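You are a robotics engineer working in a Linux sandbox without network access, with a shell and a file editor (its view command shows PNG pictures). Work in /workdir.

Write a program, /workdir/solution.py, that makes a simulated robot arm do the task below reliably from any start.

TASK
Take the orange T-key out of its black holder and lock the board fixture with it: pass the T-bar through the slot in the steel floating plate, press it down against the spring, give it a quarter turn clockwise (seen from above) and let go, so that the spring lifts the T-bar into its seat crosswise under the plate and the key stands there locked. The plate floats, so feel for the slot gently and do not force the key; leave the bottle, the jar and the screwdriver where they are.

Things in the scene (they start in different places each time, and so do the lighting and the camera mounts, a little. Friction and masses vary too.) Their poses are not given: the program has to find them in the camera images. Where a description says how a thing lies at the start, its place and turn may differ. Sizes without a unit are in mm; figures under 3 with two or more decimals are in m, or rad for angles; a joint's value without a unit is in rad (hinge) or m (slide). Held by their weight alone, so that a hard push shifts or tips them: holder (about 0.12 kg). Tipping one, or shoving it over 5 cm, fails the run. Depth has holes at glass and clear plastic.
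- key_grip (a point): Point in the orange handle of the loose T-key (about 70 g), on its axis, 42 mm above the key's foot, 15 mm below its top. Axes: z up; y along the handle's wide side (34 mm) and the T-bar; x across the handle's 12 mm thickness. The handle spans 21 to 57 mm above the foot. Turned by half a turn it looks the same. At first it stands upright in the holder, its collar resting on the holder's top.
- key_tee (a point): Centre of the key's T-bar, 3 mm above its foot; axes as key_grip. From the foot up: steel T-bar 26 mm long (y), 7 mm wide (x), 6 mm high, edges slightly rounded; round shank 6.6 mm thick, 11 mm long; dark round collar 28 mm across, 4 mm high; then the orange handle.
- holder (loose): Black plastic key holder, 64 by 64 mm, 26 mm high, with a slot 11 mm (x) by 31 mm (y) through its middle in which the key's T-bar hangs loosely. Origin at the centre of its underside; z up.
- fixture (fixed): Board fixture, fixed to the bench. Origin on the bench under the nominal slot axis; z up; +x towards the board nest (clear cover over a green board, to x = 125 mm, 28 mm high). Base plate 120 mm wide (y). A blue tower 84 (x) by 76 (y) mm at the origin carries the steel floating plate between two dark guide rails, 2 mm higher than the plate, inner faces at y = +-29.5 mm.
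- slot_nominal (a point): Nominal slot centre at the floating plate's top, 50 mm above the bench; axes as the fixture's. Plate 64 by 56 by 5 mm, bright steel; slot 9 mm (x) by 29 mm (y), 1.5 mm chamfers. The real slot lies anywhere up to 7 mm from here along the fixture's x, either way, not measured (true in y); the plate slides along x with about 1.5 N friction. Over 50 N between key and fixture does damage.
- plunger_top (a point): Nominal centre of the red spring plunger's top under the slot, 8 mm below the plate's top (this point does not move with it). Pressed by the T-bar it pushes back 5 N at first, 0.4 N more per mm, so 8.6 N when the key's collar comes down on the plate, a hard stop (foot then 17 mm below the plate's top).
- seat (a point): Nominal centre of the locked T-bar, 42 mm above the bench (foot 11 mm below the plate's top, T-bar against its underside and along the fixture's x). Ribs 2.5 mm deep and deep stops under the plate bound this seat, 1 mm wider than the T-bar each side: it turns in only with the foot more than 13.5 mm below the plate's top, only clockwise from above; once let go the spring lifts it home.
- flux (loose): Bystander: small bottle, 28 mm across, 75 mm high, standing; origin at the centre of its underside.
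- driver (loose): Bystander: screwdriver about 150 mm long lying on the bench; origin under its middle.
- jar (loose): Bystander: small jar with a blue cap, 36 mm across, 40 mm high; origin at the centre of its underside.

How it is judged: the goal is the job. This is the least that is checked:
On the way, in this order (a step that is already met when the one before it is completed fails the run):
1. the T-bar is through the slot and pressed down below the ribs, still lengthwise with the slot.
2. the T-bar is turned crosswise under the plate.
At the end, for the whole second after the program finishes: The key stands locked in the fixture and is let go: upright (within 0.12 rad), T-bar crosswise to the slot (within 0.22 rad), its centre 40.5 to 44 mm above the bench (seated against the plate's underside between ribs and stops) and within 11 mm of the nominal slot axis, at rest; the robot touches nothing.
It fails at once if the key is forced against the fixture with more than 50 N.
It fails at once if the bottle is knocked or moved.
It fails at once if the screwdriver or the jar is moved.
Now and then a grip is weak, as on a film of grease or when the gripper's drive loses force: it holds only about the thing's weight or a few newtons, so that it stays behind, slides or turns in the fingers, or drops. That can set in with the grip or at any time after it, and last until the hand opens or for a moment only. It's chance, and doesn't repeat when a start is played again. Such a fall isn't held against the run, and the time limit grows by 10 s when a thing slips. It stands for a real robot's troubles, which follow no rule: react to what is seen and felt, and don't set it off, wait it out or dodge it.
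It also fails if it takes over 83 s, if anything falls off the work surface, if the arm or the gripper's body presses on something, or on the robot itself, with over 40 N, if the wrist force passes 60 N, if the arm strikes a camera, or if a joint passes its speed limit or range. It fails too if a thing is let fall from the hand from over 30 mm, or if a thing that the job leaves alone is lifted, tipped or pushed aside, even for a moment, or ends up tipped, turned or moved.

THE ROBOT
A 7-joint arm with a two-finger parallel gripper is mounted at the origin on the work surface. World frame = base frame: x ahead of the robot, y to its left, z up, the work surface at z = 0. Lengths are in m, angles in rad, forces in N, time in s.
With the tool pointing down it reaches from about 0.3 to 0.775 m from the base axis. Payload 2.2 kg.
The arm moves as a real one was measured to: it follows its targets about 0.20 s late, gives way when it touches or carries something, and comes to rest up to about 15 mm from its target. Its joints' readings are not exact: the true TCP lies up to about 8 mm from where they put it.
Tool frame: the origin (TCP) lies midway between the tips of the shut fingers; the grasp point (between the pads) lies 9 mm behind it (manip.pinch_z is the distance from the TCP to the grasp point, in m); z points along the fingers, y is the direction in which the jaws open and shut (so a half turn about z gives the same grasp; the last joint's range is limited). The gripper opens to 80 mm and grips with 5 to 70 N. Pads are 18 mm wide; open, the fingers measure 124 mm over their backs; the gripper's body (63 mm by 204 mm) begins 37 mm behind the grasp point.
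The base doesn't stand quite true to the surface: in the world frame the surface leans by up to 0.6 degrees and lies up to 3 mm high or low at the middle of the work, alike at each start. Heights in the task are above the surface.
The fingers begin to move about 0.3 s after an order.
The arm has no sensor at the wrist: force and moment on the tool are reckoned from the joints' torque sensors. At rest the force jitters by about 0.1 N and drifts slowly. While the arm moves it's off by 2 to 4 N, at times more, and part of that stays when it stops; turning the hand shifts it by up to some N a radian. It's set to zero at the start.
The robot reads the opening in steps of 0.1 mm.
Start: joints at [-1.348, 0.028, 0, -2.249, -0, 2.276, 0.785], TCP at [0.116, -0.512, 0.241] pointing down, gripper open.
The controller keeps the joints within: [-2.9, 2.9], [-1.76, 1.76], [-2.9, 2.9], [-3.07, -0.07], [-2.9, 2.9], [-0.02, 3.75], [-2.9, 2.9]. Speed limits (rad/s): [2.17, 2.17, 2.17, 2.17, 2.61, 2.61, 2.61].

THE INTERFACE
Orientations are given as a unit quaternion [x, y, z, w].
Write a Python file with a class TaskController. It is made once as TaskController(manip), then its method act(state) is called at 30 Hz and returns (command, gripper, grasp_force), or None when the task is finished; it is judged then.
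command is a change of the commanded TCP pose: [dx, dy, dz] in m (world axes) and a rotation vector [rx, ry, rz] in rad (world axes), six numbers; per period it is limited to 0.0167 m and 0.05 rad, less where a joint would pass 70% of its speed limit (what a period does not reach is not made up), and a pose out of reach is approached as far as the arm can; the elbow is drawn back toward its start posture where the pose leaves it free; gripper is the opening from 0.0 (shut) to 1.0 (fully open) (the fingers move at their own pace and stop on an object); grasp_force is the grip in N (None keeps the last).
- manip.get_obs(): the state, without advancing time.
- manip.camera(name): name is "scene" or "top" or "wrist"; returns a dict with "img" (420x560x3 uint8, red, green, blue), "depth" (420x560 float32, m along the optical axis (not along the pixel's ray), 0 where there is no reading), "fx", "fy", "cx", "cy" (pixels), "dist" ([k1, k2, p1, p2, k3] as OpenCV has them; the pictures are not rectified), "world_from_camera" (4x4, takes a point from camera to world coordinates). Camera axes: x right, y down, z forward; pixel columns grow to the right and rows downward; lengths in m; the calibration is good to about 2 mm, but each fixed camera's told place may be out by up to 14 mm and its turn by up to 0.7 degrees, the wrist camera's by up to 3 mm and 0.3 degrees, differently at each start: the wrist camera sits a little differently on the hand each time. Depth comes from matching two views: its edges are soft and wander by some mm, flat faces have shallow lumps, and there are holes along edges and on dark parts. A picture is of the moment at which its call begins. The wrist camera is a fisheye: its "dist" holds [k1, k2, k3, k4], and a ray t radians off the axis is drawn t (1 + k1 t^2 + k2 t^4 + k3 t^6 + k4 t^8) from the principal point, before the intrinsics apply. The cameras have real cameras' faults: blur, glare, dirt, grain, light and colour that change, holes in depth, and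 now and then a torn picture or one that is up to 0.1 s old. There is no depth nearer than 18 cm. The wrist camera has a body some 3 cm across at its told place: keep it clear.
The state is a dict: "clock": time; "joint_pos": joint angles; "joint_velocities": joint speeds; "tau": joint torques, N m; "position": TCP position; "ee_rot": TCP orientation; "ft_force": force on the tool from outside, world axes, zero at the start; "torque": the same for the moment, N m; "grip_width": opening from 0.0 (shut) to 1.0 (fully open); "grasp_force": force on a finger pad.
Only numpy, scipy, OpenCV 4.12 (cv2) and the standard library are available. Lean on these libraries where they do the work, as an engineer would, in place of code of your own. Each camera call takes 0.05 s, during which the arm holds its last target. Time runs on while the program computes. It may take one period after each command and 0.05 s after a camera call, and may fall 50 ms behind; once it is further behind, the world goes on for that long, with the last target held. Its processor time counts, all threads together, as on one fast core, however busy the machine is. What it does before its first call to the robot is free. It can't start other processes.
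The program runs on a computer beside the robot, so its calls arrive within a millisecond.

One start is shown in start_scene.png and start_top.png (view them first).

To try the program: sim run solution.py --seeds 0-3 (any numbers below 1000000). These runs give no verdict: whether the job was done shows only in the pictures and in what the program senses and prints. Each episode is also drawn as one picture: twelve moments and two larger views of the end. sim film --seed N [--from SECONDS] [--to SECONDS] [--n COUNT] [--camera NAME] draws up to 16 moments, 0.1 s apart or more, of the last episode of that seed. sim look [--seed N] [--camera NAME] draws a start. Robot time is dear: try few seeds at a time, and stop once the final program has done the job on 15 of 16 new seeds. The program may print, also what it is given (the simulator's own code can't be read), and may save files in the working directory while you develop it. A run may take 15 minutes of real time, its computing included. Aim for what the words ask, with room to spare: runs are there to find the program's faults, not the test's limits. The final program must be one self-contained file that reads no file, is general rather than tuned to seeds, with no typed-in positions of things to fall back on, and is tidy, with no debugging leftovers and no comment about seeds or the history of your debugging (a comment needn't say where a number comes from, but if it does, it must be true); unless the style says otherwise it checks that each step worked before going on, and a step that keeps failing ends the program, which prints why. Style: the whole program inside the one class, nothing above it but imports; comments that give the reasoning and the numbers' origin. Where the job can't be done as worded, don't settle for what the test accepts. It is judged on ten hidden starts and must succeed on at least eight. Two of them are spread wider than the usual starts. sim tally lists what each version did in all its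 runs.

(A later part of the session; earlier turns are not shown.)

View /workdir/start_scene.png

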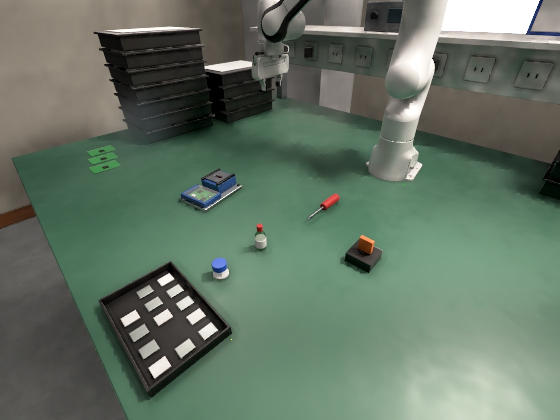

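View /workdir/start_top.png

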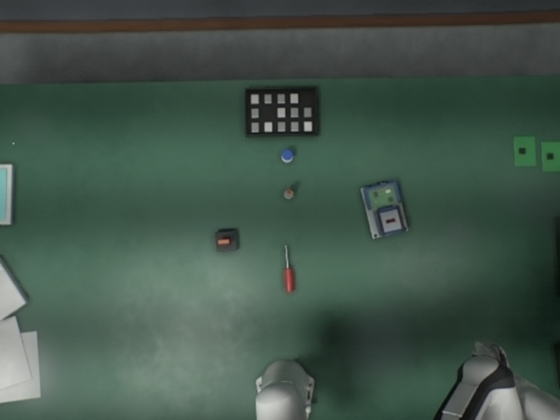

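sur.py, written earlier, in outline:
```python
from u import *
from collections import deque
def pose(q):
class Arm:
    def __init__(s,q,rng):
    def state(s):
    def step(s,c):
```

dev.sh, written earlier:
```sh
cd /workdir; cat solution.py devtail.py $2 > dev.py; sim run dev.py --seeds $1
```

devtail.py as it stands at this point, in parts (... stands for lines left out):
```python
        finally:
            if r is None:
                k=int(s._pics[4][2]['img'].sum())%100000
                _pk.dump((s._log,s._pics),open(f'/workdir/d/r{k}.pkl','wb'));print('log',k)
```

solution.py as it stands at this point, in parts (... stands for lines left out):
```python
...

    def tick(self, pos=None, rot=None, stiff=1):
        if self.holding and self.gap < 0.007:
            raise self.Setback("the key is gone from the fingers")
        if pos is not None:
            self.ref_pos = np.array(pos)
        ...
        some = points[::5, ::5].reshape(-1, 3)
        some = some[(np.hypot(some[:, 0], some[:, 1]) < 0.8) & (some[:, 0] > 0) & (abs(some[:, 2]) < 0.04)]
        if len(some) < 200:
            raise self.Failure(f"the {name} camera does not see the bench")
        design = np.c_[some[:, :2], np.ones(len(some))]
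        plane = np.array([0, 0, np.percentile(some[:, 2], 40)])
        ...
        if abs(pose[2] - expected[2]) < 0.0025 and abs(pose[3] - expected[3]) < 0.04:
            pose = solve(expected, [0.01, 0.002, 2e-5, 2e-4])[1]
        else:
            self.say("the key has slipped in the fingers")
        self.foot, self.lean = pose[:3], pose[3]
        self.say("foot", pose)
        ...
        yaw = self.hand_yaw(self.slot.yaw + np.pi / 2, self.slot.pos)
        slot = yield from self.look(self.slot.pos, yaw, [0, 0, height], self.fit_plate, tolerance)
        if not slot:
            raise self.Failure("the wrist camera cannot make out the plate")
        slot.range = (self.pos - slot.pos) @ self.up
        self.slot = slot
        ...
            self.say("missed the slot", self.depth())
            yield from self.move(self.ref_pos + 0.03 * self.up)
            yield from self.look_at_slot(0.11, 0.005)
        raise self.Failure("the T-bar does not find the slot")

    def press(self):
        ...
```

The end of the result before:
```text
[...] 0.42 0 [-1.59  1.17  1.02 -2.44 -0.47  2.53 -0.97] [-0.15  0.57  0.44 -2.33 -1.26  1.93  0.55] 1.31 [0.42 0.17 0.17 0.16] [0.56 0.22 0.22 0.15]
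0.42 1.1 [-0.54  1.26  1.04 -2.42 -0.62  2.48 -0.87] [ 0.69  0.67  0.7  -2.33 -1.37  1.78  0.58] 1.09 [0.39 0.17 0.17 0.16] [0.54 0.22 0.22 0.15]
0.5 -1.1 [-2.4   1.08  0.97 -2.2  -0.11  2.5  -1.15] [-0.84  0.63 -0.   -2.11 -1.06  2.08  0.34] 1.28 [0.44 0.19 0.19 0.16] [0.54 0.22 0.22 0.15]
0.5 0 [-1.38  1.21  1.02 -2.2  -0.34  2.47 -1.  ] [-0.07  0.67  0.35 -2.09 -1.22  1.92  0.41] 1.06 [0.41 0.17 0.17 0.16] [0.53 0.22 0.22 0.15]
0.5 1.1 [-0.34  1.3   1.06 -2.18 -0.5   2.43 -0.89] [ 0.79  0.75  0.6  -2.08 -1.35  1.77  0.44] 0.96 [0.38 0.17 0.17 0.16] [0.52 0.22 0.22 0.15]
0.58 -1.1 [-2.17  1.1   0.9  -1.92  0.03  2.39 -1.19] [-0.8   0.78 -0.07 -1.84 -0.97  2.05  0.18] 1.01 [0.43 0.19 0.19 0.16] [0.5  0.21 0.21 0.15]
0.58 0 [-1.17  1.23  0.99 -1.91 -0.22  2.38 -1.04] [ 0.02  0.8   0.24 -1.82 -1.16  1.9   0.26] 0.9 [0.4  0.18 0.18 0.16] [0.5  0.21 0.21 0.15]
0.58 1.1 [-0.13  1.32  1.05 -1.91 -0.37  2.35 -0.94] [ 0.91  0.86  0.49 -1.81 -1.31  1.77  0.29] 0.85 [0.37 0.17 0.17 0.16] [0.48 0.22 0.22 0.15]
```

```bash
cd /workdir; python3 - <<'E'
from sur import *
for t0,t1 in((140,70),(160,90)):
 for r in (.42,.54):
  for az in (-1.2,1.2):
   p=np.array([r*np.cos(az),r*np.sin(az),.02]);D=lambda t:Rot.from_euler('xz',[np.pi,az+np.radians(t)]);q=ik(p,D(90));out=[];vm=0
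   path=[(t,0) for t in np.linspace(90,t0,40)]+[(t0,a) for a in list(np.linspace(0,50,30))+[50]*40]+list(np.linspace((t0,50),(t1,-52),60))+[(t1,-52)]*60
   for t,a in path:
    R=D(t)*Rot.from_rotvec([0,np.radians(a),0]);q0=q.copy()
    for k in range(2):
      x,B=pose(q);J=jac(q,x);Ji=np.linalg.pinv(J);q=q+Ji@np.r_[p-x,(R*B.inv()).as_rotvec()]+(k==0)*.02*(np.eye(7)-Ji@J)@(Q0-q)
    out.append(q);vm=max(vm,abs(q-q0).max()*30)
   print(t0,r,az,out[109].round(2),out[-1].round(2),round(vm,2),fk(out[109])[2][3:,2].round(2))
E
```

```text
140 0.42 -1.2 [-2.09  0.83  0.7  -2.05 -0.1   1.93 -1.74] [-0.91  0.58 -0.02 -2.21 -0.77  2.01  0.46] 2.43 [0.5  0.22 0.22 0.16]
140 0.42 1.2 [-0.    1.15  1.02 -2.02 -0.49  1.82 -1.44] [ 0.8   0.74  0.68 -2.17 -1.11  1.69  0.66] 1.93 [0.42 0.2  0.2  0.16]
140 0.54 -1.2 [-1.84  1.04  0.6  -1.52 -0.06  1.69 -1.72] [-0.9   0.8  -0.07 -1.78 -0.71  1.89  0.27] 1.83 [0.43 0.21 0.21 0.16]
140 0.54 1.2 [ 0.33  1.25  0.93 -1.5  -0.38  1.63 -1.51] [ 0.99  0.89  0.52 -1.74 -1.08  1.62  0.45] 1.64 [0.39 0.21 0.21 0.16]
160 0.42 -1.2 [-1.9   0.83  0.62 -1.94 -0.21  1.77 -1.91] [-0.87  0.51 -0.03 -2.35 -1.08  2.14  0.47] 2.92 [0.5  0.22 0.22 0.16]
160 0.42 1.2 [ 0.18  1.11  0.97 -1.92 -0.55  1.64 -1.64] [ 0.77  0.68  0.72 -2.32 -1.38  1.76  0.58] 2.14 [0.43 0.21 0.21 0.16]
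160 0.54 -1.2 [-1.67  1.08  0.53 -1.35 -0.19  1.49 -1.92] [-0.85  0.7  -0.11 -1.98 -0.98  2.1   0.25] 2.08 [0.42 0.22 0.22 0.16]
160 0.54 1.2 [ 0.53  1.24  0.85 -1.33 -0.47  1.42 -1.76] [ 0.93  0.81  0.57 -1.95 -1.35  1.76  0.37] 1.83 [0.38 0.22 0.22 0.16]
```

```bash
cd /workdir; cp solution.py v1s.py; cat > solution.py <<'E'
from collections import deque
from itertools import product
from types import SimpleNamespace

import cv2
import numpy as np
from scipy import ndimage
from scipy.optimize import least_squares
from scipy.spatial import ConvexHull
from scipy.spatial.transform import Rotation


class TaskController:
    """Takes the T-key from its holder and locks the fixture with it.

    Everything is located in depth pictures, because the wrist camera's colour picture is
    all but black in about a third of the starts. The top camera says roughly where things
    are, the wrist camera measures them, and the last centimetres go by touch. Whenever the
    hand has let go of the key, or lost it, the program looks at the key and carries on from
    the state it finds: lying, standing, in the slot, or locked.

    The job is written as generators that yield one command per period. Units are m, rad,
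    N and s. Sizes of things are from the task's description unless a comment says otherwise.
    """

    DT = 1 / 30
    # Logged moves trail their targets by 7 to 8 periods, and joint friction leaves a dead
    # band of about +-4 mm. A PI loop on the measured pose removes that; its gains were tuned
    # on a model fitted to those logs, which began to ring at KP = 1.
    LAG, KP, KI = 8, 0.5, 3.8
    # The loop is switched off in z while the key is pressed: the arm then acts as a spring
    # of about 0.55 N/mm (measured), so that a steady target means a steady force.
    PRESSING = np.array([1, 1, 0, 1, 1, 1])

    # 30 N holds the 12 N press, yet on 18 mm pads passes on only about 0.5 N m, so a jammed
    # T-bar pries the fingers open before it bears on the fixture with 50 N.
    GRIP = 30.0
    PLAY = 0.024                            # how much wider than the handle the fingers open
    THICK, WIDE = 0.012, 0.034              # the handle
    KEY_TOP, KEY_GRIP = 0.057, 0.042        # above the key's foot
    HOLDER, COLLAR, PLATE = 0.026, 0.017, 0.050
    STOP, SEAT = 0.017, 0.011               # foot below the plate's top: hard stop, locked
    # The seat's stops leave 4.4 degrees (1 mm at 13 mm radius). Going 1.5 degrees past the
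    # quarter turn clears the ribs and lets the stops centre the T-bar without jamming it.
    TURN = np.radians(91.5)
    # In the depth pictures of twelve starts the fingertips' outline ended, on average, 7 mm
    # ahead of the tool's axis, and their gap looked 1 mm wider than it was.
    TIP_FRONT, TIP_SLACK = 0.007, 0.001
    # A lying key is picked up with the hand leaning this far, and stood up with it leaning
    # about as far the other way: both the gripper's body and the camera then stay about
    # 15 mm clear of the bench. The twist (see twist) keeps all joints in range meanwhile.
    PICK_LEAN, PARK_TWIST = np.radians(50), np.radians(105)

    class Failure(Exception):
        """The job cannot be finished."""

    class Setback(Exception):
        """A step went wrong: let go, look at the key and try again."""

    def __init__(self, manip):
        self.manip = manip
        self.opening = 0.080
        self.holding = False
        self.level = Rotation.identity()    # the bench's tilt as the wrist camera last saw it
        self.eye_shift = np.zeros(3)        # correction of the wrist camera's place, tool axes
        self.creep = None                   # see measure_creep
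        self.anchor = None                  # see tick
        self.site = None                    # see park
        self.deadline = 83.0
        self.rays = {}
        self.script = self.main()

    def act(self, state):
        self.state = state
        self.pos = np.array(state["position"])
        self.rot = Rotation.from_quat(state["ee_rot"])
        self.gap = 0.080 * state["grip_width"]
        try:
            return next(self.script), self.opening / 0.080, self.GRIP
        except StopIteration:
            return None
        except self.Failure as why:
            self.say(f"giving up: {why}")
            return None

    def say(self, text):
        print(f"{self.state['clock']:.1f} s: {text}")

    # ---------------------------------------------------------------- the job

    def main(self):
        self.start_servo()
        self.calibrate_eye()
        self.find_layout()
        self.opening = self.THICK + self.PLAY
        told = np.r_[self.holder.pos[:2], self.HOLDER - self.COLLAR + self.KEY_TOP]
        key = yield from self.look_at_handle(told, self.holder.yaw)
        if not key:
            raise self.Failure("no key stands in the holder")
        # The top camera's pose is out by up to 3 cm, but much the same for all it saw.
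        self.top_shift = key.pos - told
        self.slot.pos = np.r_[self.slot.pos[:2], self.PLATE] + self.top_shift

        for _ in range(8):
            self.expected = key if key.upright else None
            try:
                if key.upright:
                    yield from self.lock(key)
                elif self.is_parked(key):
                    yield from self.stand_up(key)
                else:
                    yield from self.park(key)
            except self.Setback as why:
                self.say(why)
            yield from self.let_go()
            if self.state["clock"] > self.deadline - 4:
                raise self.Failure("no time is left to look at the key")
            key = yield from self.find_key()
            if self.is_locked(key):
                self.say("the key is locked")
                return
        raise self.Failure("the key is still not locked after eight tries")

    def lock(self, key):
        """Grasp the standing key, put it in the slot unless it is there, press and turn."""
        if self.in_slot(key):
            # The slot, not the handle of a key that may lean, is what to turn about.
            done = self.wrap(self.slot.yaw - key.yaw - np.pi / 4, np.pi) + np.pi / 4
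            top = self.slot.pos + self.up * (key.height - self.slot.height)
            yield from self.grasp_standing(top, self.hand_yaw(self.slot.yaw, top) - done)
        else:
            done = 0.0
            yield from self.grasp_standing(key.pos, self.hand_yaw(key.yaw, key.pos))
            yield from self.lift()
            yield from self.insert()
        self.expected = SimpleNamespace(pos=self.slot.pos + self.up * (self.KEY_TOP - self.SEAT), yaw=None)
        yield from self.press()
        yield from self.turn(done - self.TURN)

    def in_slot(self, key):
        # On the plunger the handle's top is 49 mm above the plate, on the plate itself 57 mm.
        return (key.upright and np.linalg.norm((key.pos - self.slot.pos)[:2]) < 0.025
                and 0.038 < key.height - self.PLATE < 0.053)

    def is_locked(self, key):
        """Measures the plate anew if the key is in it, and judges the key against it."""
        if not self.in_slot(key):
            return False
        self.slot = self.fit_plate(key.view, key.pos, keyed=True) or self.slot
        # Caught on a rib the key would stand 2.5 mm lower, unlocked 3 mm higher.
        sunk = self.KEY_TOP - (key.height - self.slot.height)
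        skew = self.wrap(key.yaw - self.slot.yaw - np.pi / 2, np.pi)
        off_axis = self.turned(key.xy - self.slot.xy, -self.slot.yaw) + [self.slot.drift, 0]
        return abs(sunk - self.SEAT) < 0.0012 and abs(skew) < 0.15 and np.linalg.norm(off_axis) < 0.010

    def grasp_standing(self, top, yaw):
        rot = self.down(yaw)
        goal = top - self.up * (self.KEY_TOP - self.KEY_GRIP + self.manip.pinch_z)
        goal = self.aim(goal, goal)
        self.opening = self.THICK + self.PLAY
        yield from self.move(goal + 0.045 * self.up, rot)
        yield from self.move(goal, rot, speed=0.045)
        yield from self.settle(0.001, 0.7)
        # The key's pose in the hand: its foot in tool axes, and its lean about the jaws' axis.
        self.foot = rot.inv().apply(goal - self.pos) * [1, 0, 1] + [0, 0, self.KEY_GRIP - self.manip.pinch_z]
        self.lean = 0.0
        self.unloaded = self.state["ft_force"][2]
        yield from self.close(self.THICK)

    def close(self, width):
        """Shut the fingers on the handle; shut them anew if the drive gives too little force."""
        wide = self.opening
        for _ in range(3):
            self.opening = 0.0
            yield from self.wait(0.85, stiff=0)
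            if abs(self.gap - width) > 0.003:
                raise self.Setback(f"the fingers shut to {1e3 * self.gap:.0f} mm, not {1e3 * width:.0f} mm")
            if self.state["grasp_force"] > self.GRIP / 2:
                self.holding = True
                return
            self.say("the grip is weak, gripping again")
            self.opening = wide
            yield from self.wait(0.6, stiff=0)
        raise self.Setback("the grip stays weak")

    def lift(self):
        """Straight up: slowly out of the holder, then until the foot clears the 75 mm bottle."""
        yield from self.move(self.ref_pos + 0.03 * self.up, speed=0.05)
        yield from self.move(np.r_[self.ref_pos[:2], max(self.ref_pos[2], self.slot.pos[2] + 0.10)])

    def let_go(self):
        gripping, self.holding = self.gap > 0.007, False
        if self.anchor is not None:
            yield from self.ease()
        self.opening = min(max(self.opening, max(self.gap, self.THICK) + self.PLAY), 0.080)
        if gripping:
            yield from self.wait(0.6, stiff=0)
        yield from self.move(self.ref_pos + 0.05 * self.up)

    def measure_creep(self):
        """Find by how much a fixed point seems to move, per metre that the hand goes down.

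        The hand's true tilt differs from the joints' account by about a degree. Over the 8 cm
        that the key must go down blind (no depth nearer than 18 cm) that makes 1.5 mm, more
        than the slot's 1 mm of play. Looks from two heights measure it.
        """
        high = yield from self.look_at_slot(0.20, 0.015)
        low = yield from self.look_at_slot(0.11, 0.005)
        creep = np.clip((low.pos - high.pos) / (high.range - low.range), -0.03, 0.03) * [1, 1, 0]
        self.creep = Rotation.from_euler("z", -self.azimuth(low.pos)).apply(creep)

    def aim(self, point, goal):
        """Where a point that was just seen will seem to be once the hand has gone down to goal."""
        if self.creep is None:
            return point
        return point + Rotation.from_euler("z", self.azimuth(point)).apply(self.creep) * (self.pos - goal)[2]

    def insert(self):
        """Bring the T-bar into the slot; after a miss look again and try a little to one side."""
        if self.creep is None:
            yield from self.measure_creep()
        else:
            yield from self.look_at_slot(0.11, 0.005)
        # Steps of about the T-bar's play, along (x) and across (y) the slot, in tool axes.
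        offsets = deque([(0, 0), (-0.0013, 0), (0, -0.0013), (0, 0.0013), (0.0015, 0), (0, 0)])
        offset = offsets.popleft()
        while True:
            square = self.down(self.hand_yaw(self.slot.yaw, self.slot.pos))
            rot = square * Rotation.from_rotvec([0, -self.lean, 0])
            mouth = self.slot.pos + square.apply([*offset, 0]) - rot.apply(self.foot)
            if (yield from self.feel_for_slot(self.aim(mouth, mouth), rot)):
                return
            self.say("the T-bar missed the slot")
            if not offsets:
                raise self.Failure("the T-bar does not find the slot")
            yield from self.move(self.ref_pos + 0.03 * self.up)
            yield from self.look_at_slot(0.11, 0.005)
            if not self.slipped:
                offset = offsets.popleft()

    def feel_for_slot(self, mouth, rot):
        """Go down at 12 mm/s; True once the foot is through the plate, False if it meets 7 N.

        The run-up is long and slants outward, so that shoulder and elbow are sliding steadily
        one way, not sticking, by the time the foot is at the plate.
        """
        slant = self.up - 0.12 * np.r_[mouth[:2], 0] / np.hypot(*mouth[:2])
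        yield from self.move(mouth + 0.032 * slant, rot)
        for period in range(170):
            way = slant if (self.ref_pos - mouth) @ self.up > 0 else self.up
            yield self.tick(self.ref_pos - way * 0.012 * self.DT)
            if period < 30:
                # The force reading has an offset of its own while the arm moves: tare it now.
                self.unloaded += 0.2 * self.load()
            elif self.depth() > 0.006:
                return True
            elif self.load() > 7:
                break
        return False

    def depth(self):
        """How far the key's foot is below the plate's top, if it has not slipped."""
        return (self.slot.pos - self.pos - self.rot.apply(self.foot)) @ self.up

    def load(self):
        return self.state["ft_force"][2] - self.unloaded

    def press(self):
        """Down to the hard stop: 11.5 N is the spring's 8.6 N and the force reading's error."""
        self.ref_pos = np.r_[self.pos[:2], self.ref_pos[2]]
        self.anchor = self.bias[:2]
        # A plate more than 4 mm off the nominal axis is taken along on the way, since the
        # turn can shift it by a few mm more and the key must end within 11 mm.
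        pull = np.clip(self.slot.drift, -0.004, 0.004) - self.slot.drift
        pull = pull * np.array([np.cos(self.slot.yaw), np.sin(self.slot.yaw), 0])
        for period in range(120):
            if (self.load() > 11.5 and self.error[2] < -0.012) or self.depth() > self.STOP + 0.004:
                break
            step = pull / 30 * (period < 30) - self.up * 0.018 * self.DT
            yield self.tick(self.ref_pos + step, stiff=self.PRESSING)
        yield from self.wait(0.3, self.PRESSING)
        # Too shallow, the T-bar would not clear the ribs; too deep, the fingers have slid.
        if not -0.0025 < self.depth() - self.STOP < 0.004 or self.load() < 8:
            raise self.Setback(f"no hard stop: {self.load():.0f} N at {1e3 * self.depth():.0f} mm")

    def turn(self, angle):
        """Turn about the key's own axis, which is a few mm off the tool's, and keep pressing."""
        start, axis = self.ref_rot, self.ref_pos + self.ref_rot.apply(self.foot)
        for share in np.r_[self.ramp(0.9 + abs(angle) / 0.8), np.ones(15)]:
            rot = Rotation.from_rotvec(self.up * share * angle) * start
            yield self.tick(axis - rot.apply(self.foot), rot, self.PRESSING)
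            if self.gap > self.THICK + 0.0015:
                raise self.Setback("the key is prying the fingers open")

    def ease(self):
        """Take the push away and let the spring lift the key, before the fingers open.

        Let go of at full compression, a key that is not locked would be thrown out (0.06 J
        would lift its 70 g by 9 cm). The push is gone once the target is above the hand.
        """
        for _ in range(120):
            if self.error[2] > 0.002 or self.load() < -3:
                break
            yield self.tick(self.ref_pos + self.up * 0.020 * self.DT, stiff=self.PRESSING)
        self.anchor = None

    # ---------------------------------------------------------------- a key that has fallen

    def find_key(self):
        """Look where the key ought to stand; failing that, search for it from higher up."""
        lost_at, expected = self.pos, self.expected
        if expected and np.linalg.norm((expected.pos - lost_at)[:2]) < 0.06:
            key = yield from self.look_at_handle(expected.pos, expected.yaw)
            if key and abs(key.pos[2] - expected.pos[2]) < 0.0045:
                return key
        if self.site is not None and np.linalg.norm((self.site - lost_at)[:2]) < 0.06:
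            key = yield from self.look_at_loose_key(self.site, self.heading(self.ref_rot))
            if key:
                return key
        self.deadline = 93.0                # a slip adds 10 s
        holder = self.holder.pos + self.top_shift
        for place in (lost_at, self.slot.pos, (self.slot.pos + holder) / 2, holder):
            # From 30 cm the picture covers about 35 by 55 cm.
            key = yield from self.look(np.r_[place[:2], 0], self.heading(self.ref_rot), [-0.03, 0, 0.30],
                                       self.fit_loose_key, np.inf, tries=1)
            if key:
                yaw = self.hand_yaw(key.yaw, key.pos) if key.upright else self.pick_yaw(key)
                key = yield from self.look_at_loose_key(key.pos, yaw)
            if key:
                return key
        raise self.Failure("the key is nowhere to be seen")

    def lying_grasp(self, key):
        # 5 mm above the axis: the fingertips then stay clear of what the handle lies on.
        return key.foot + key.axis * self.KEY_GRIP + self.up * (0.005 - self.manip.pinch_z)

    def pick_yaw(self, key):
        """The hand's heading for lifting a lying key: toward its foot, or else away from it."""
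        if key.axis[2] < -0.9:
            raise self.Failure("the key stands on its head")
        # Undersides of the fingers, the gripper's body and the camera, in tool axes.
        across = np.linspace(-1, 1, 15)
        fingers = key.width / 2 + self.PLAY / 2 + 0.012
        hand = np.array([(0, fingers * y, 0) for y in across]
                        + [(0.032 * x, 0.102 * y, -0.046) for x in (-1, 0, 1) for y in across]
                        + [self.eye_in_hand + [0, 0, 0.015]])
        bystanders = self.clutter(bystanders_only=True)
        for yaw in (key.yaw, key.yaw + np.pi):
            points = self.down(yaw).apply(hand) + self.lying_grasp(key)
            under = self.clutter_at(bystanders, points)
            clear = np.all((under < 0.012) | (under < points[:, 2] - self.top_shift[2]))
            # The last joint's range allows twists from -121 to 211 degrees.
            if clear and -105 < np.degrees(self.twist(yaw, key.pos)) < 195:
                return yaw
        raise self.Failure("the key lies where the hand cannot take it without touching a bystander")

    def is_parked(self, key):
        return (self.site is not None and np.linalg.norm((key.pos - self.site)[:2]) < 0.04
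                and abs(self.twist(key.yaw, key.pos) - self.PARK_TWIST) < 0.5)

    def park(self, key):
        """Carry a lying key to a clear place and lay it there, turned as stand_up needs it."""
        xy = self.clutter_grid()
        room = 0.004 * ndimage.distance_transform_edt(self.clutter() < 0.012)
        way = sum(np.linalg.norm(xy - p[:2], axis=-1) for p in (key.pos, self.slot.pos))
        reachable = (abs(np.linalg.norm(xy, axis=-1) - 0.53) < 0.05) & (abs(self.azimuth(xy.T).T) < 1.15)
        # Within 16 cm of the key, parts of the leaning hand are lower than the bottle.
        cost = np.where(reachable, way + 50 * np.maximum(0.16 - room, 0), np.inf)
        self.site = np.r_[xy.reshape(-1, 2)[cost.argmin()], self.top_shift[2] + 0.012]

        yaw = self.pick_yaw(key)
        goal = self.lying_grasp(key)
        goal = self.aim(goal, goal)
        self.opening = key.width + self.PLAY
        yield from self.move(goal + 0.05 * self.up, self.down(yaw))
        yield from self.move(goal, speed=0.05)
        yield from self.settle(0.0015, 0.3)
        # A key that leant on something may settle between the pads either way round.
        yield from self.close(key.width)
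        yield from self.move(np.r_[goal[:2], max(goal[2] + 0.03, self.site[2] + 0.11)])
        yaw += self.azimuth(self.site) + self.PARK_TWIST - key.yaw
        yield from self.move(self.site + [0, 0, 0.11], self.down(yaw))
        yield from self.touch_down(self.site + [0, 0, 0.03 * abs(key.axis[2]) - 0.005])

    def stand_up(self, key):
        """Take the parked key with a leaning hand, swing it upright and stand it on its T-bar."""
        square = self.down(key.yaw)
        rot = square * Rotation.from_rotvec([0, self.PICK_LEAN, 0])
        goal = key.foot + key.axis * self.KEY_GRIP + rot.apply([0, 0, self.manip.pinch_z])
        goal = self.aim(goal, goal)
        self.opening = key.width + self.PLAY
        yield from self.move(goal + 0.05 * self.up, rot)
        # Leaning, the fingertips' lower corner meets the bench with the TCP 7 mm above it.
        yield from self.touch_down(np.r_[goal[:2], key.bench[2] + 0.007])
        foot = self.rot.inv().apply(key.foot - self.pos) * [1, 0, 1]
        yield from self.close(key.width)
        yield from self.move(self.ref_pos + 0.05 * self.up)
        # Lying flat, the key rests on its collar with its foot some 12 degrees up.
        swing = np.pi / 2 + np.arcsin(-key.axis @ self.up)
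        rot = square * Rotation.from_rotvec([0, self.PICK_LEAN - swing, 0])
        goal = key.bench - rot.apply(foot)
        yield from self.move(goal + 0.03 * self.up, rot)
        yield from self.touch_down(goal)
        flat = key.width == self.WIDE
        self.expected = SimpleNamespace(pos=key.bench + self.KEY_TOP * self.up, yaw=key.yaw + np.pi / 2 * (not flat))

    def touch_down(self, goal):
        """Go down toward goal until the hand falls 4.5 mm behind its target: about 4 N."""
        yield from self.move(goal + 0.015 * self.up)
        for period in range(75):
            yield self.tick(self.ref_pos - self.up * 0.018 * self.DT)
            if period > 12 and self.error[2] < -0.0045:
                break
        self.ref_pos = np.r_[self.ref_pos[:2], self.pos[2] + 0.002]
        yield from self.wait(0.3, stiff=0)

    # ---------------------------------------------------------------- looking

    def look(self, target, yaw, stand_off, fit, tolerance, tries=3):
        """Hold the hand so that target is at stand_off (tool axes) and fit a model to the view.

        Looks again if the fit fails or finds the thing more than tolerance from there.
        """
        thing = None
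        for _ in range(tries):
            rot = self.down(yaw)
            yield from self.move(target - rot.apply(stand_off), rot)
            yield from self.settle(0.0015, 0.4)
            yield from self.wait(0.2, stiff=0)      # a picture may be 0.1 s old
            view = self.survey("wrist")
            self.level = view.level
            thing = fit(view, target)
            yield self.tick()
            if thing:
                off, target = np.linalg.norm(thing.pos - target), thing.pos
                if off < tolerance:
                    break
        return thing

    def look_at_handle(self, near, key_yaw):
        """From right above, where the handle's sides are hidden, and just within depth range."""
        yaw = self.heading(self.ref_rot) if key_yaw is None else self.hand_yaw(key_yaw, near)
        return (yield from self.look(near, yaw, self.eye_in_hand + [-0.010, 0, 0.215], self.fit_handle, 0.02, 2))

    def look_at_loose_key(self, near, yaw):
        return (yield from self.look(near, yaw, self.eye_in_hand + [-0.030, 0, 0.230], self.fit_loose_key, 0.03, 2))

    def look_at_slot(self, height, tolerance):
        """With the key right above the slot, so that one picture shows both."""
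        yaw = self.hand_yaw(self.slot.yaw, self.slot.pos)
        slot = yield from self.look(self.slot.pos, yaw, [0, 0, height], self.fit_plate, tolerance)
        if not slot:
            raise self.Failure("the wrist camera cannot make out the plate")
        slot.range = (self.pos - slot.pos) @ self.up
        self.slot = slot
        self.fit_held_key(slot.view)
        return slot

    def survey(self, name):
        """The median of four depth pictures, whose holes differ, as points above the bench."""
        shots = [self.manip.camera(name) for _ in range(4)]
        shot, lens = shots[2], cv2.fisheye if name == "wrist" else cv2
        pose = np.array(shot["world_from_camera"])
        view = SimpleNamespace(lens=lens, dist=np.array(shot["dist"], float), axes=pose[:3, :3], eye=pose[:3, 3])
        view.matrix = np.array([[shot["fx"], 0, shot["cx"]], [0, shot["fy"], shot["cy"]], [0, 0, 1]])
        if name == "wrist":
            view.eye = view.eye + self.rot.apply(self.eye_shift)
        stack = np.array([s["depth"] for s in shots])
        seen = (stack > 0).sum(0)
        stack = np.sort(np.where(stack > 0, stack, np.nan), axis=0)
        depth = np.take_along_axis(stack, np.array([(seen - 1) // 2, seen // 2]), 0).mean(0)
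        if name not in self.rays:
            pixels = np.indices(depth.shape, float)[::-1].reshape(2, -1).T[:, None].copy()
            flat = lens.undistortPoints(pixels, view.matrix, view.dist).reshape(depth.shape + (2,))
            self.rays[name] = np.dstack([flat, np.ones(depth.shape)])
        points = (self.rays[name] * depth[..., None]) @ view.axes.T + view.eye

        # The bench is the plane through most of the points near z = 0 within the arm's reach.
        some = points[::5, ::5].reshape(-1, 3)
        some = some[(np.hypot(some[:, 0], some[:, 1]) < 0.8) & (some[:, 0] > 0) & (abs(some[:, 2]) < 0.04)]
        if len(some) < 200:
            raise self.Failure(f"the {name} camera does not see the bench")
        design = np.c_[some[:, :2], np.ones(len(some))]
        plane = np.array([0, 0, np.percentile(some[:, 2], 40)])
        for band in (0.012, 0.008, 0.005, 0.003, 0.003):
            on = abs(design @ plane - some[:, 2]) < band
            plane = np.linalg.lstsq(design[on], some[on, 2], rcond=None)[0]
        view.level = Rotation.align_vectors([[-plane[0], -plane[1], 1]], [[0, 0, 1]])[0]
        view.origin = np.array([0, 0, plane[2]])
        view.points = (points - view.origin) @ view.level.as_matrix()
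        view.height = np.float32(view.points[..., 2])
        view.holes = seen == 0
        return view

    @staticmethod
    def to_world(view, points):
        return np.asarray(points) @ view.level.as_matrix().T + view.origin

    @staticmethod
    def to_bench(view, points):
        return (points - view.origin) @ view.level.as_matrix()

    @staticmethod
    def pick_out(view, image, points):
        """The image's values where a 2-D array of world points appears; NaN beyond its edge."""
        local = (points.reshape(-1, 1, 3) - view.eye) @ view.axes
        pixels = view.lens.projectPoints(local, np.zeros(3), np.zeros(3), view.matrix, view.dist)[0]
        pixels = np.float32(pixels.reshape(points.shape[:2] + (2,)))
        return cv2.remap(np.float32(image), pixels, None, cv2.INTER_LINEAR, borderValue=np.nan)

    def sample(self, view, image, xy, height):
        """The image redrawn, true to scale, on a plane at some height above the bench."""
        return self.pick_out(view, image, self.to_world(view, np.dstack([xy, np.full(xy.shape[:2], height)])))

    def calibrate_eye(self):
        """Correct the wrist camera's told place (3 mm out) from the open fingers' outline.

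        The fingers are too near for depth, so they show as holes against the bench. Their
        gap gives the camera's distance, their middle and their front edge its offset.
        """
        view = self.survey("wrist")
        eye = self.rot.inv().apply(view.eye - self.pos)
        cell = 0.0002
        x, y = np.arange(-0.003, 0.016, cell), np.arange(-0.055, 0.055, cell)
        tips = np.dstack(np.meshgrid(x, y, 0, indexing="ij"))
        finger = self.pick_out(view, view.holes, tips @ self.rot.as_matrix().T + self.pos)
        # How much of a strip that runs into a finger is covered tells where its edge is.
        sides = [side * (0.048 - cell * np.median(finger[x < 0.002][:, abs(side * y - 0.041) < 0.007].sum(1)))
                 for side in (-1, 1)]
        front = x[0] + cell * np.median(finger[:, abs(abs(y - np.mean(sides)) - 0.047) < 0.004].sum(0))
        scale = (self.gap + self.TIP_SLACK) / (sides[1] - sides[0])
        shift = [self.TIP_FRONT, 0, 0] - scale * ([front, np.mean(sides), 0] - eye) - eye
        if np.linalg.norm(shift) < 0.006:
            self.eye_shift = shift
        self.eye_in_hand = eye + self.eye_shift
        rays = self.rays["wrist"] @ (self.rot.inv().as_matrix() @ view.axes).T
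        self.slopes = rays[..., :2] / rays[..., 2:]     # each pixel's ray, in tool axes

    # ---------------------------------------------------------------- models of things

    @staticmethod
    def grid(half, cell):
        n = round(half / cell)
        return np.moveaxis(np.mgrid[-n:n + 1, -n:n + 1], 0, -1) * cell

    @staticmethod
    def box(xy, half_x, half_y, soft=1e-9):
        """1 inside a rectangle and 0 outside, with an edge as soft as the camera's."""
        return np.clip(0.5 + np.minimum(half_x - abs(xy[..., 0]), half_y - abs(xy[..., 1])) / soft, 0, 1)

    @staticmethod
    def turned(xy, yaw):
        c, s = np.cos(yaw), np.sin(yaw)
        return xy @ np.array([[c, s], [-s, c]])

    def match(self, view, image, height, model, size, near, reach, degrees, cell):
        """Find a flat pattern in an image: template search, then least squares.

        model(xy) gives the pattern and where it applies, all within size of its origin.
        """
        xy = self.grid(reach + size, cell) + near
        relief = self.sample(view, image, xy, height)
        known = np.isfinite(relief)
        nearest = ndimage.distance_transform_edt(~known, return_distances=False, return_indices=True)
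        filled = np.nan_to_num(relief[tuple(nearest)])
        patch = self.grid(size, cell)
        best = (np.inf, 0, 0, 0)
        for yaw in np.radians(degrees):
            shape, applies = model(self.turned(patch, -yaw))
            cost = cv2.matchTemplate(filled, np.float32(shape), cv2.TM_SQDIFF, mask=np.float32(applies))
            corner = np.array(np.unravel_index(cost.argmin(), cost.shape))
            best = min(best, (cost.min() / applies.sum(), *xy[tuple(corner + len(patch) // 2)], yaw))
        pose, misfit = np.array(best[1:]), np.inf
        used = known & model(self.turned(xy - pose[:2], -pose[2]))[1]
        if used.sum() > 0.4 * applies.sum():
            xy, relief = xy[used], relief[used]
            fit = least_squares(lambda p: model(self.turned(xy - p[:2], -p[2]))[0] - relief, pose,
                                x_scale=[1, 1, 40], loss="soft_l1", f_scale=0.3, max_nfev=15)
            pose, misfit = fit.x, np.sqrt(np.mean(fit.fun ** 2))
        return SimpleNamespace(xy=pose[:2], yaw=pose[2], height=height, misfit=misfit, view=view,
                               pos=self.to_world(view, [*pose[:2], height]))

    def level_face(self, thing, half_x, half_y):
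        """Take a matched thing's height from the middle of its top face."""
        face = self.turned(self.grid(1, 0.1) * [half_x, half_y], thing.yaw) + thing.xy
        face = self.sample(thing.view, thing.view.height, face, thing.height)
        face = face[abs(face - thing.height) < 0.004]
        if face.size:
            thing.height = float(np.median(face))
            thing.pos = self.to_world(thing.view, [*thing.xy, thing.height])

    def find_layout(self):
        """Fixture and holder in the top camera's depth, as heights in units of the tower's."""
        def fixture(xy):
            tower, nest = self.box(xy, 0.042, 0.038, 0.008), self.box(xy - [0.084, 0], 0.040, 0.050, 0.008)
            return tower + 0.5 * nest * (1 - tower), self.box(xy - [0.035, 0], 0.095, 0.065) > 0

        def holder(xy):
            shape = 0.52 * self.box(xy, 0.032, 0.032, 0.008) + 0.7 * self.box(xy, 0.006, 0.017, 0.008)
            return shape, np.linalg.norm(xy, axis=-1) < 0.055

        for _ in range(3):
            view = self.survey("top")
            below = self.to_bench(view, view.eye)[:2]
            # The nest's clear cover is a hole in the depth; it counts as half the tower's height.
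            relief = np.clip(np.nan_to_num(view.height, nan=0.025), 0, 0.08) / self.PLATE
            self.fixture = self.match(view, relief, self.PLATE, fixture, 0.145, below, 0.48, range(0, 360, 15), 0.006)
            self.holder = self.match(view, relief, 0.045, holder, 0.056, below, 0.48, range(0, 180, 15), 0.005)
            # True matches were seen to misfit by up to 0.16.
            if max(self.fixture.misfit, self.holder.misfit) < 0.27:
                self.slot = SimpleNamespace(pos=self.fixture.pos, yaw=self.fixture.yaw)
                return
        raise self.Failure("the top camera cannot make out the fixture and the holder")

    def fit_handle(self, view, near):
        """A standing key, by its handle's top. pos is that face's centre, yaw the key's x."""
        def handle(xy):
            return self.box(xy, self.THICK / 2, self.WIDE / 2, 0.002), self.box(xy, 0.012, 0.023) > 0

        near = self.to_bench(view, near)
        # The face covers some 1300 pixels: take the 500th highest of those at about its height.
        around = (np.linalg.norm(view.points[..., :2] - near[:2], axis=-1) < 0.05) & (view.height < near[2] + 0.02)
        top = np.sort(np.r_[view.height[around], np.zeros(500)])[-500]
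        relief = np.clip(1 - (abs(view.height - top) - 0.006) / 0.020, 0, 1)
        key = self.match(view, relief, top, handle, 0.026, near[:2], 0.04, range(0, 180, 10), 0.001)
        self.level_face(key, 0.003, 0.012)
        key.upright = True
        # True matches were seen to misfit by about 0.1.
        return key if key.misfit < 0.2 and key.height > 0.05 else None

    def fit_plate(self, view, near, keyed=False):
        """The real slot, by its own edges, the plate's and the rails'; keyed if a key hides it."""
        def plate(xy):
            # 0 is the plate's underside, 1 its top; the slot's edge is taken part way up the chamfer.
            slot, rails = self.box(xy, 0.005, 0.015, 0.002), 1 - self.box(xy, 1, 0.0295, 0.002)
            shape = self.box(xy, 0.032, 1, 0.002) * (1 - rails) - slot + 1.4 * rails
            return shape, (self.box(xy, 0.0345, 0.035) > 0) & ~(keyed & (np.linalg.norm(xy, axis=-1) < 0.026))

        near = self.to_bench(view, near)[:2]
        top = self.sample(view, view.height, self.grid(0.025, 0.002) + near, self.PLATE)
        top = top[abs(top - self.PLATE) < 0.004]
        if top.size < 50:
            return None
        top = np.median(top)
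        relief = np.clip((view.height - top) / 0.005 + 1, 0, 1.4)
        slot = self.match(view, relief, top, plate, 0.05, near, 0.035,
                          np.degrees(self.slot.yaw) + np.arange(-10, 11, 5), 0.001)
        # True matches were seen to misfit by up to 0.2.
        if slot.misfit > 0.3:
            return None
        self.level_face(slot, 0.028, 0.025)
        # The plate's drift from the nominal axis, which is midway between the tower's ends.
        local = self.turned(view.points[..., :2] - slot.xy, -slot.yaw)
        tower = local[(self.box(local, 0.055, 0.025) > 0) & (abs(view.height - top) < 0.010), 0]
        slot.drift = -np.mean(np.percentile(tower, [0.5, 99.5]))
        return slot

    def fit_held_key(self, view):
        """Update the key's pose in the hand from its outline, a hole in the depth like the fingers."""
        def block(half_x, half_y, low, high):
            return np.array(list(product((-half_x, half_x), (-half_y, half_y), (-low, -high))))

        # T-bar, collar and handle, pared by a few tenths of a mm for their rounded edges.
        collar = np.array([[0.0139 * np.cos(a), 0.0139 * np.sin(a), -z]
                           for a in np.radians(range(0, 360, 15)) for z in (0.017, 0.021)])
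        parts = block(0.0128, 0.0033, 0.0002, 0.006), collar, block(0.0166, 0.0056, 0.0214, self.KEY_TOP)
        eye = self.eye_in_hand
        at_tips = eye[:2] - self.slopes * eye[2]
        holes = ndimage.label(ndimage.binary_opening(view.holes, np.ones((3, 3))))[0]
        blob = holes == holes.flat[np.linalg.norm(at_tips, axis=-1).argmin()]
        edge = blob & ~ndimage.binary_erosion(blob) & (self.box(at_tips - [0.028, 0], 0.025, 0.020) > 0)
        outline = np.c_[self.slopes[edge], np.ones(edge.sum())]

        def misfit(pose):
            """By how many pixels each outline point lies outside the fingers and all parts."""
            outside = [outline[:, 0] + (self.TIP_FRONT - eye[0]) / eye[2]]
            for part in parts:
                part = Rotation.from_rotvec([0, pose[3], 0]).apply(part) + pose[:3] - eye
                outside.append((outline @ ConvexHull(part[:, :2] / part[:, 2:]).equations.T).max(1))
            return np.min(outside, 0) * view.matrix[0, 0]

        def solve(start, spread):
            return least_squares(lambda pose: np.r_[misfit(pose), (pose - start) / spread], start,
                                 x_scale=[1, 1, 1, 40], loss="soft_l1", max_nfev=20)

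        self.slipped = False
        if len(outline) < 100:
            return
        before, free = np.r_[self.foot, self.lean], [0.01, 0.002, 0.01, 0.3]
        fit = solve(before, free)
        if np.mean(abs(misfit(fit.x)) < 2.5) < 0.85:
            starts = [before + [self.KEY_GRIP * lean, 0, slide, lean]
                      for slide in (0, 0.008, 0.016) for lean in (-0.3, 0, 0.3)]
            fit = min((solve(start, free) for start in starts), key=lambda f: f.cost)
        if np.mean(abs(misfit(fit.x)) < 2.5) < 0.7:
            return                          # glass behind the key spoils its outline
        # Distance and lean come out of an outline only to about 1 mm and 1 degree, so unless
        # the key has clearly moved, the old lean is kept and the distances are averaged.
        pose = fit.x
        self.slipped = abs(pose[2] - before[2]) > 0.003 or abs(pose[3] - before[3]) > 0.05
        if self.slipped:
            self.say("the key has slipped in the fingers")
        else:
            pose = solve(np.r_[pose[:2], (pose[2] + before[2]) / 2, before[3]], [0.01, 0.002, 2e-5, 2e-4]).x
        self.foot, self.lean = pose[:3], pose[3]

    def clutter_grid(self):
        return self.grid(0.7, 0.004) + [0.4, 0]

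    def clutter(self, bystanders_only=False):
        """Heights of what stood on the bench at the start, without the key.

        Widened by 12 mm for the top camera's remaining error and the bottle's glass.
        """
        view = self.holder.view
        xy = self.clutter_grid() - self.top_shift[:2]
        xy = self.to_bench(view, np.dstack([xy, np.full(xy.shape[:2], 0.03)]))[..., :2]
        heights = ndimage.median_filter(np.nan_to_num(self.sample(view, view.height, xy, 0.03), nan=0.03), 3)
        holder = np.linalg.norm(xy - self.holder.xy, axis=-1) < 0.052
        heights[holder] = np.minimum(heights[holder], self.HOLDER)
        if bystanders_only:
            fixture = self.box(self.turned(xy - self.fixture.xy, -self.fixture.yaw) - [0.04, 0], 0.096, 0.066) > 0
            heights[holder | fixture] = 0
        return ndimage.maximum_filter(heights, 7)

    def clutter_at(self, clutter, points):
        cells = (np.nan_to_num(points[..., :2]) - self.clutter_grid()[0, 0]) / 0.004
        return ndimage.map_coordinates(clutter, np.moveaxis(cells, -1, 0), order=0, cval=1.0)

    @staticmethod
    def key_distance(points):
        """Signed distance to the key's surface, for points in the key's axes from its foot."""
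        def solid(*beyond):
            return np.linalg.norm(np.maximum(beyond, 0), axis=0) + np.minimum(np.max(beyond, 0), 0)

        x, y, z = abs(points[:, 0]), abs(points[:, 1]), points[:, 2]
        return np.min([solid(x - 0.006, y - 0.017, abs(z - 0.039) - 0.018),
                       solid(np.hypot(x, y) - 0.014, abs(z - 0.019) - 0.002),
                       solid(np.hypot(x, y) - 0.0033, abs(z - 0.0115) - 0.0055),
                       solid(x - 0.0035, y - 0.013, abs(z - 0.003) - 0.003)], 0)

    def fit_loose_key(self, view, near):
        """The key in any pose, fitted to what stands above the bench and was not there at first."""
        known = self.clutter_at(self.clutter(), self.to_world(view, view.points))
        heights = np.nan_to_num(view.height)
        new = ndimage.binary_opening((heights > known + 0.005) & (heights > 0.008), np.ones((3, 3)))
        # Pixels at a step in depth are a blend of both sides.
        crisp = ndimage.morphological_gradient(heights, 3) < 0.005
        blobs, count = ndimage.label(new)
        sizes = ndimage.sum(new, blobs, range(1, count + 1))
        for blob in np.argsort(-sizes)[:3] + 1:
            middle = view.points[blobs == blob].mean(0)
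            points = view.points[new & crisp & (np.linalg.norm(view.points - middle, axis=-1) < 0.045)]
            if len(points) < 120:
                continue
            points = points[np.linspace(0, len(points) - 1, min(len(points), 300)).astype(int)]
            foot, rot = self.fit_key_pose(points)
            if np.mean(abs(self.key_distance(rot.inv().apply(points - foot))) < 0.002) < 0.8:
                continue
            x, y, axis = rot.as_matrix().T
            if axis[2] > 0.92:
                top = foot + axis * self.KEY_TOP
                return SimpleNamespace(upright=True, pos=self.to_world(view, top), xy=top[:2], height=top[2],
                                       yaw=np.arctan2(x[1], x[0]), view=view)
            # For a lying key: pos is the grip point, yaw points to the foot, and width is that
            # of whichever of the handle's sides is nearer to level.
            grip = foot + axis * self.KEY_GRIP
            return SimpleNamespace(upright=False, pos=self.to_world(view, grip), yaw=np.arctan2(-axis[1], -axis[0]),
                                   foot=self.to_world(view, foot), axis=view.level.apply(axis),
                                   bench=self.to_world(view, grip * [1, 1, 0]),
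                                   width=self.WIDE if abs(y[2]) < abs(x[2]) else self.THICK)
        return None

    def fit_key_pose(self, points):
        """Least squares from many starts: standing, lying flat and lying on edge, all ways round."""
        middle, fits = points.mean(0), []
        centre = np.array([0, 0, 0.034])
        for attitude, below, yaws in (([0, 0, 0], 0.021, (0, 60, 120)), ([0, 102, 0], 0.006, range(0, 360, 45)),
                                      ([90, 0, 0], 0.016, range(0, 360, 45))):
            for yaw in yaws:
                start = Rotation.from_euler("z", yaw, degrees=True) * Rotation.from_euler("xyz", attitude, degrees=True)

                def misfit(pose):
                    axes = Rotation.from_rotvec(pose[3:]).as_matrix() @ start.as_matrix()
                    return 1e3 * self.key_distance((points - pose[:3]) @ axes + centre)

                fit = least_squares(misfit, np.r_[middle - [0, 0, below], 0, 0, 0], x_scale=[1, 1, 1, 50, 50, 50],
                                    loss="soft_l1", max_nfev=20)
                rot = Rotation.from_rotvec(fit.x[3:]) * start
                # A standing key shows little but its handle's top, which a key on edge would fit as
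                # well; were it on edge, its collar and T-bar would show too. So standing wins ties.
                standing = rot.as_matrix()[2, 2] > 0.92
                fits.append((fit.cost - 0.1 * len(points) * standing, fit.x[:3] - rot.apply(centre), rot))
        return min(fits, key=lambda f: f[0])[1:]

    # ---------------------------------------------------------------- moving

    @staticmethod
    def wrap(angle, period=2 * np.pi):
        return (angle + period / 2) % period - period / 2

    @staticmethod
    def azimuth(pos):
        return np.arctan2(pos[1], pos[0])

    @staticmethod
    def heading(rot):
        """The hand's yaw, toward its camera; taken from the jaws' axis, which stays level."""
        jaws = rot.apply([0, 1, 0])
        return np.arctan2(jaws[0], -jaws[1])

    @property
    def up(self):
        return self.level.apply([0, 0, 1])

    def down(self, yaw):
        """The hand pointing square at the bench."""
        return self.level * Rotation.from_euler("xz", [np.pi, yaw])

    def twist(self, yaw, pos):
        """The hand's yaw from the arm's direction. The last joint stands at 45 degrees less this."""
        return self.wrap(yaw - self.azimuth(pos) - np.pi / 4) + np.pi / 4

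    def hand_yaw(self, key_yaw, pos):
        """Jaws along the key's x; of the two ways, the one that leaves room to turn clockwise."""
        return self.azimuth(pos) + np.pi / 2 + self.wrap(key_yaw - self.azimuth(pos), np.pi)

    def start_servo(self):
        self.cmd_pos, self.cmd_rot = self.ref_pos, self.ref_rot = self.pos, self.rot
        self.trail = deque([(self.pos, self.rot)] * self.LAG, self.LAG)
        self.bias = self.error = np.zeros(6)

    def tick(self, pos=None, rot=None, stiff=1):
        """One period's command toward the wanted pose; stiff masks the loop's integral part."""
        if self.holding and self.gap < 0.007:
            raise self.Setback("the key is gone from the fingers")
        self.ref_pos = self.ref_pos if pos is None else np.array(pos)
        self.ref_rot = self.ref_rot if rot is None else rot
        due_pos, due_rot = self.trail[0]
        self.trail.append((self.ref_pos, self.ref_rot))
        self.error = np.r_[due_pos - self.pos, (due_rot * self.rot.inv()).as_rotvec()]
        # Errors are capped so that the transients of fast moves do not wind the loop up.
        cap = np.repeat([0.002, 0.01], 3)
        growth = np.clip(self.error, -cap, cap) * stiff
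        if self.anchor is not None:
            # In the slot the fixture has the last word: a leak limits the sideways push to
            # 4 x 2 mm of target, about 5 N.
            growth[:2] -= (self.bias[:2] - self.anchor) / 4
        self.bias = np.clip(self.bias + self.KI * self.DT * growth, -12 * cap, 12 * cap)
        push = self.bias + self.KP * np.clip(self.error, -2 * cap, 2 * cap)
        move = self.ref_pos + push[:3] - self.cmd_pos
        turn = (Rotation.from_rotvec(push[3:]) * self.ref_rot * self.cmd_rot.inv()).as_rotvec()
        # Just inside the interface's limits, so that cmd stays what the robot has been told.
        move *= 0.016 / max(np.linalg.norm(move), 0.016)
        turn *= 0.049 / max(np.linalg.norm(turn), 0.049)
        self.cmd_pos, self.cmd_rot = self.cmd_pos + move, Rotation.from_rotvec(turn) * self.cmd_rot
        return np.r_[move, turn]

    def wait(self, seconds, stiff=1):
        for _ in range(round(seconds / self.DT)):
            yield self.tick(stiff=stiff)

    def settle(self, tolerance, patience):
        """Wait out the lag, then until the hand has been near its pose for four periods."""
        yield from self.wait(self.LAG * self.DT)
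        calm = 0
        for _ in range(round(patience / self.DT)):
            yield self.tick()
            near = np.linalg.norm(self.error[:3]) < tolerance and np.linalg.norm(self.error[3:]) < 10 * tolerance
            calm = calm + 1 if near else 0
            if calm == 4:
                return

    def ramp(self, seconds):
        """From 0 to 1 with a smooth start and stop; the peak rate is 1.5 times the mean."""
        share = np.linspace(0, 1, round(seconds / self.DT) + 1)[1:]
        return share * share * (3 - 2 * share)

    def move(self, pos, rot=None, speed=0.3):
        """Go to a pose on an arc about the base, turning the way the last joint's range allows."""
        start, start_rot = self.ref_pos, self.ref_rot
        rot = start_rot if rot is None else rot
        a, b = (np.array([np.hypot(p[0], p[1]), self.azimuth(p), p[2]]) for p in (start, pos))
        swing = b[1] - a[1]
        twist = self.twist(self.heading(rot), pos) - self.twist(self.heading(start_rot), start)
        tilt = (Rotation.from_euler("z", -swing - twist) * rot * start_rot.inv()).as_rotvec()
        length = np.linalg.norm((b - a) * [1, (a[0] + b[0]) / 2, 1])
        # Mean rates whose peaks stay inside the limits per period and per joint; tilting
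        # works the joints harder than turning does. The root bounds the acceleration.
        angle = max(np.hypot(swing + twist, 1.2 * np.linalg.norm(tilt)), abs(twist), abs(swing))
        for share in self.ramp(max(length / speed, 3.2 * np.sqrt(length), angle / 0.85, 0.3)):
            radius, azimuth, z = a + share * (b - a)
            turn = Rotation.from_euler("z", share * (swing + twist)) * Rotation.from_rotvec(share * tilt)
            yield self.tick([radius * np.cos(azimuth), radius * np.sin(azimuth), z], turn * start_rot)
E
cat > devtail.py <<'E'


import pickle as _pk
class _M:
    def __init__(s,m,o): s.m=m; s.o=o; s.pinch_z=m.pinch_z
    def camera(s,n):
        d=s.m.camera(n); s.o._pics.append((n,s.o.state['clock'],d,s.o.state)); return d
_Base=TaskController
class TaskController(_Base):
    def __init__(s,m):
        s._pics=[]; s._log=[]; super().__init__(_M(m,s))
    def p(s,*a): s.say(' '.join(str(np.round(x,4)) if isinstance(x,(float,np.floating,np.ndarray)) else str(x) for x in a))
    def act(s,st):
        r=None
        try:
            r=super().act(st)
            s._log.append((st,s.ref_pos,s.cmd_pos,s.error,s.opening))
            return r
        finally:
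            if r is None:
                k=int(s._pics[4][2]['img'].sum())%100000
                _pk.dump((s._log,s._pics),open(f'/workdir/d/r{k}.pkl','wb'));print('log',k,'wrist brightness',s._pics[0][2]['img'].mean().round())
    def fit_held_key(s,v): super().fit_held_key(v); s.p('foot',s.foot,s.lean,'drift',s.slot.drift)
    def fit_loose_key(s,v,n):
        k=super().fit_loose_key(v,n); s.p('loose',k and {a:np.round(b,3) for a,b in vars(k).items() if a in('upright','pos','yaw','axis','width')}); return k
    def feel_for_slot(s,m,r):
        g=super().feel_for_slot(m,r);t=0
        try:
            while True:
                yield next(g)
                if not t and s.depth()>-.001: t=1; s.p('mouth',r.inv().apply(s.error[:3]))
        except StopIteration as e: s.p('felt',e.value,s.depth()); return e.value
    def press(s): yield from super().press(); s.p('pressed',s.depth(),s.load(),s.error[:3])
    def turn(s,a): yield from super().turn(a); s.p('turned',s.depth(),s.load(),s.error[:3])
    def ease(s): yield from super().ease(); s.p('eased',s.depth(),s.load(),s.error[:3])
    def touch_down(s,g): yield from super().touch_down(g); s.p('touched',s.pos-g,s.state['joint_pos'].round(2))
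    def is_locked(s,k):
        r=super().is_locked(k)
        if s.in_slot(k): s.p('end',.057-(k.height-s.slot.height),s.wrap(k.yaw-s.slot.yaw-np.pi/2,np.pi),s.turned(k.xy-s.slot.xy,-s.slot.yaw),s.slot.drift)
        return r
E
bash dev.sh 7-10 | grep -v drawn
```

```text
seed 7: ran (31.91 s, 0.28 s of it while the program computed)
  peaks (forces smoothed over 0.04 s; joint_speed as a share of its limit): {'wrist_N': 17.42, 'joint_speed': 0.37}
  printed:
    14.2 s: foot [0.0028 0.0001 0.0327] -0.0 drift -0.0006
    16.2 s: foot [0.0027 0.0001 0.0323] -0.0 drift -0.0008
    19.8 s: mouth [-0.      0.      0.0001]
    20.4 s: felt True 0.0063
    22.1 s: pressed 0.0176 12.2915 [-0.0005 -0.0005 -0.0174]
    25.5 s: turned 0.0177 19.8242 [-0.0011  0.0008 -0.0173]
    27.1 s: eased 0.0113 2.1578 [-0.0017  0.0005  0.0023]
    30.5 s: end 0.011 -0.0265 [0.0011 0.0006] 0.0001
    30.5 s: the key is locked
    log 41108 wrist brightness 19.0
seed 8: ran (30.62 s, 0.23 s of it while the program computed)
  peaks (forces smoothed over 0.04 s; joint_speed as a share of its limit): {'wrist_N': 15.91, 'joint_speed': 0.43}
  printed:
    12.9 s: foot [-0.0003  0.0003  0.0324] -0.0 drift -0.0041
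    15.0 s: foot [-0.0005  0.0003  0.0326] -0.0 drift -0.0044
    18.6 s: mouth [-0.0001 -0.0001  0.0002]
    19.1 s: felt True 0.0063
    20.8 s: pressed 0.0169 12.5787 [-0.0007  0.0002 -0.0175]
    24.2 s: turned 0.0171 13.7879 [-0.0015  0.0011 -0.0173]
    25.8 s: eased 0.0108 -0.8263 [-0.0023  0.0015  0.0024]
    29.3 s: end 0.0111 -0.0401 [ 0.0012 -0.0004] -0.0034
    29.3 s: the key is locked
    log 48044 wrist brightness 60.0
seed 9: ran (31.86 s, 0.23 s of it while the program computed)
  peaks (forces smoothed over 0.04 s; joint_speed as a share of its limit): {'wrist_N': 13.96, 'joint_speed': 0.34}
  printed:
    13.8 s: foot [0.0033 0.0001 0.0329] -0.0 drift 0.0045
    15.9 s: foot [0.0033 0.0001 0.033 ] -0.0 drift 0.0047
    19.4 s: mouth [-0.      0.      0.0002]
    20.0 s: felt True 0.0063
    21.9 s: pressed 0.0178 12.3473 [-0.0006 -0.0004 -0.0208]
    25.3 s: turned 0.0179 14.0104 [-0.0041  0.0005 -0.0207]
    27.1 s: eased 0.0115 -1.2154 [-0.005  -0.0001  0.0022]
    30.5 s: end 0.0112 -0.0259 [0.0011 0.0007] 0.0075
    30.5 s: the key is locked
    log 75943 wrist brightness 87.0
seed 10: ran (31.99 s, 0.26 s of it while the program computed)
  peaks (forces smoothed over 0.04 s; joint_speed as a share of its limit): {'wrist_N': 15.51, 'joint_speed': 0.29}
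  printed:
    13.9 s: foot [0.0034 0.0003 0.0339] -0.0 drift 0.0034
    16.0 s: foot [0.0035 0.0003 0.0336] -0.0 drift 0.0035
    19.5 s: mouth [0.0001 0.     0.0001]
    20.1 s: felt True 0.0063
    22.1 s: pressed 0.0182 12.314 [-0.0008 -0.     -0.021 ]
    25.5 s: turned 0.0183 15.4774 [-0.0033  0.0019 -0.0209]
    27.2 s: eased 0.0119 -1.8962 [-0.0036  0.0017  0.002 ]
    30.6 s: end 0.011 -0.0264 [0.001  0.0001] 0.0068
    30.6 s: the key is locked
    log 84300 wrist brightness 125.0
4 run
```

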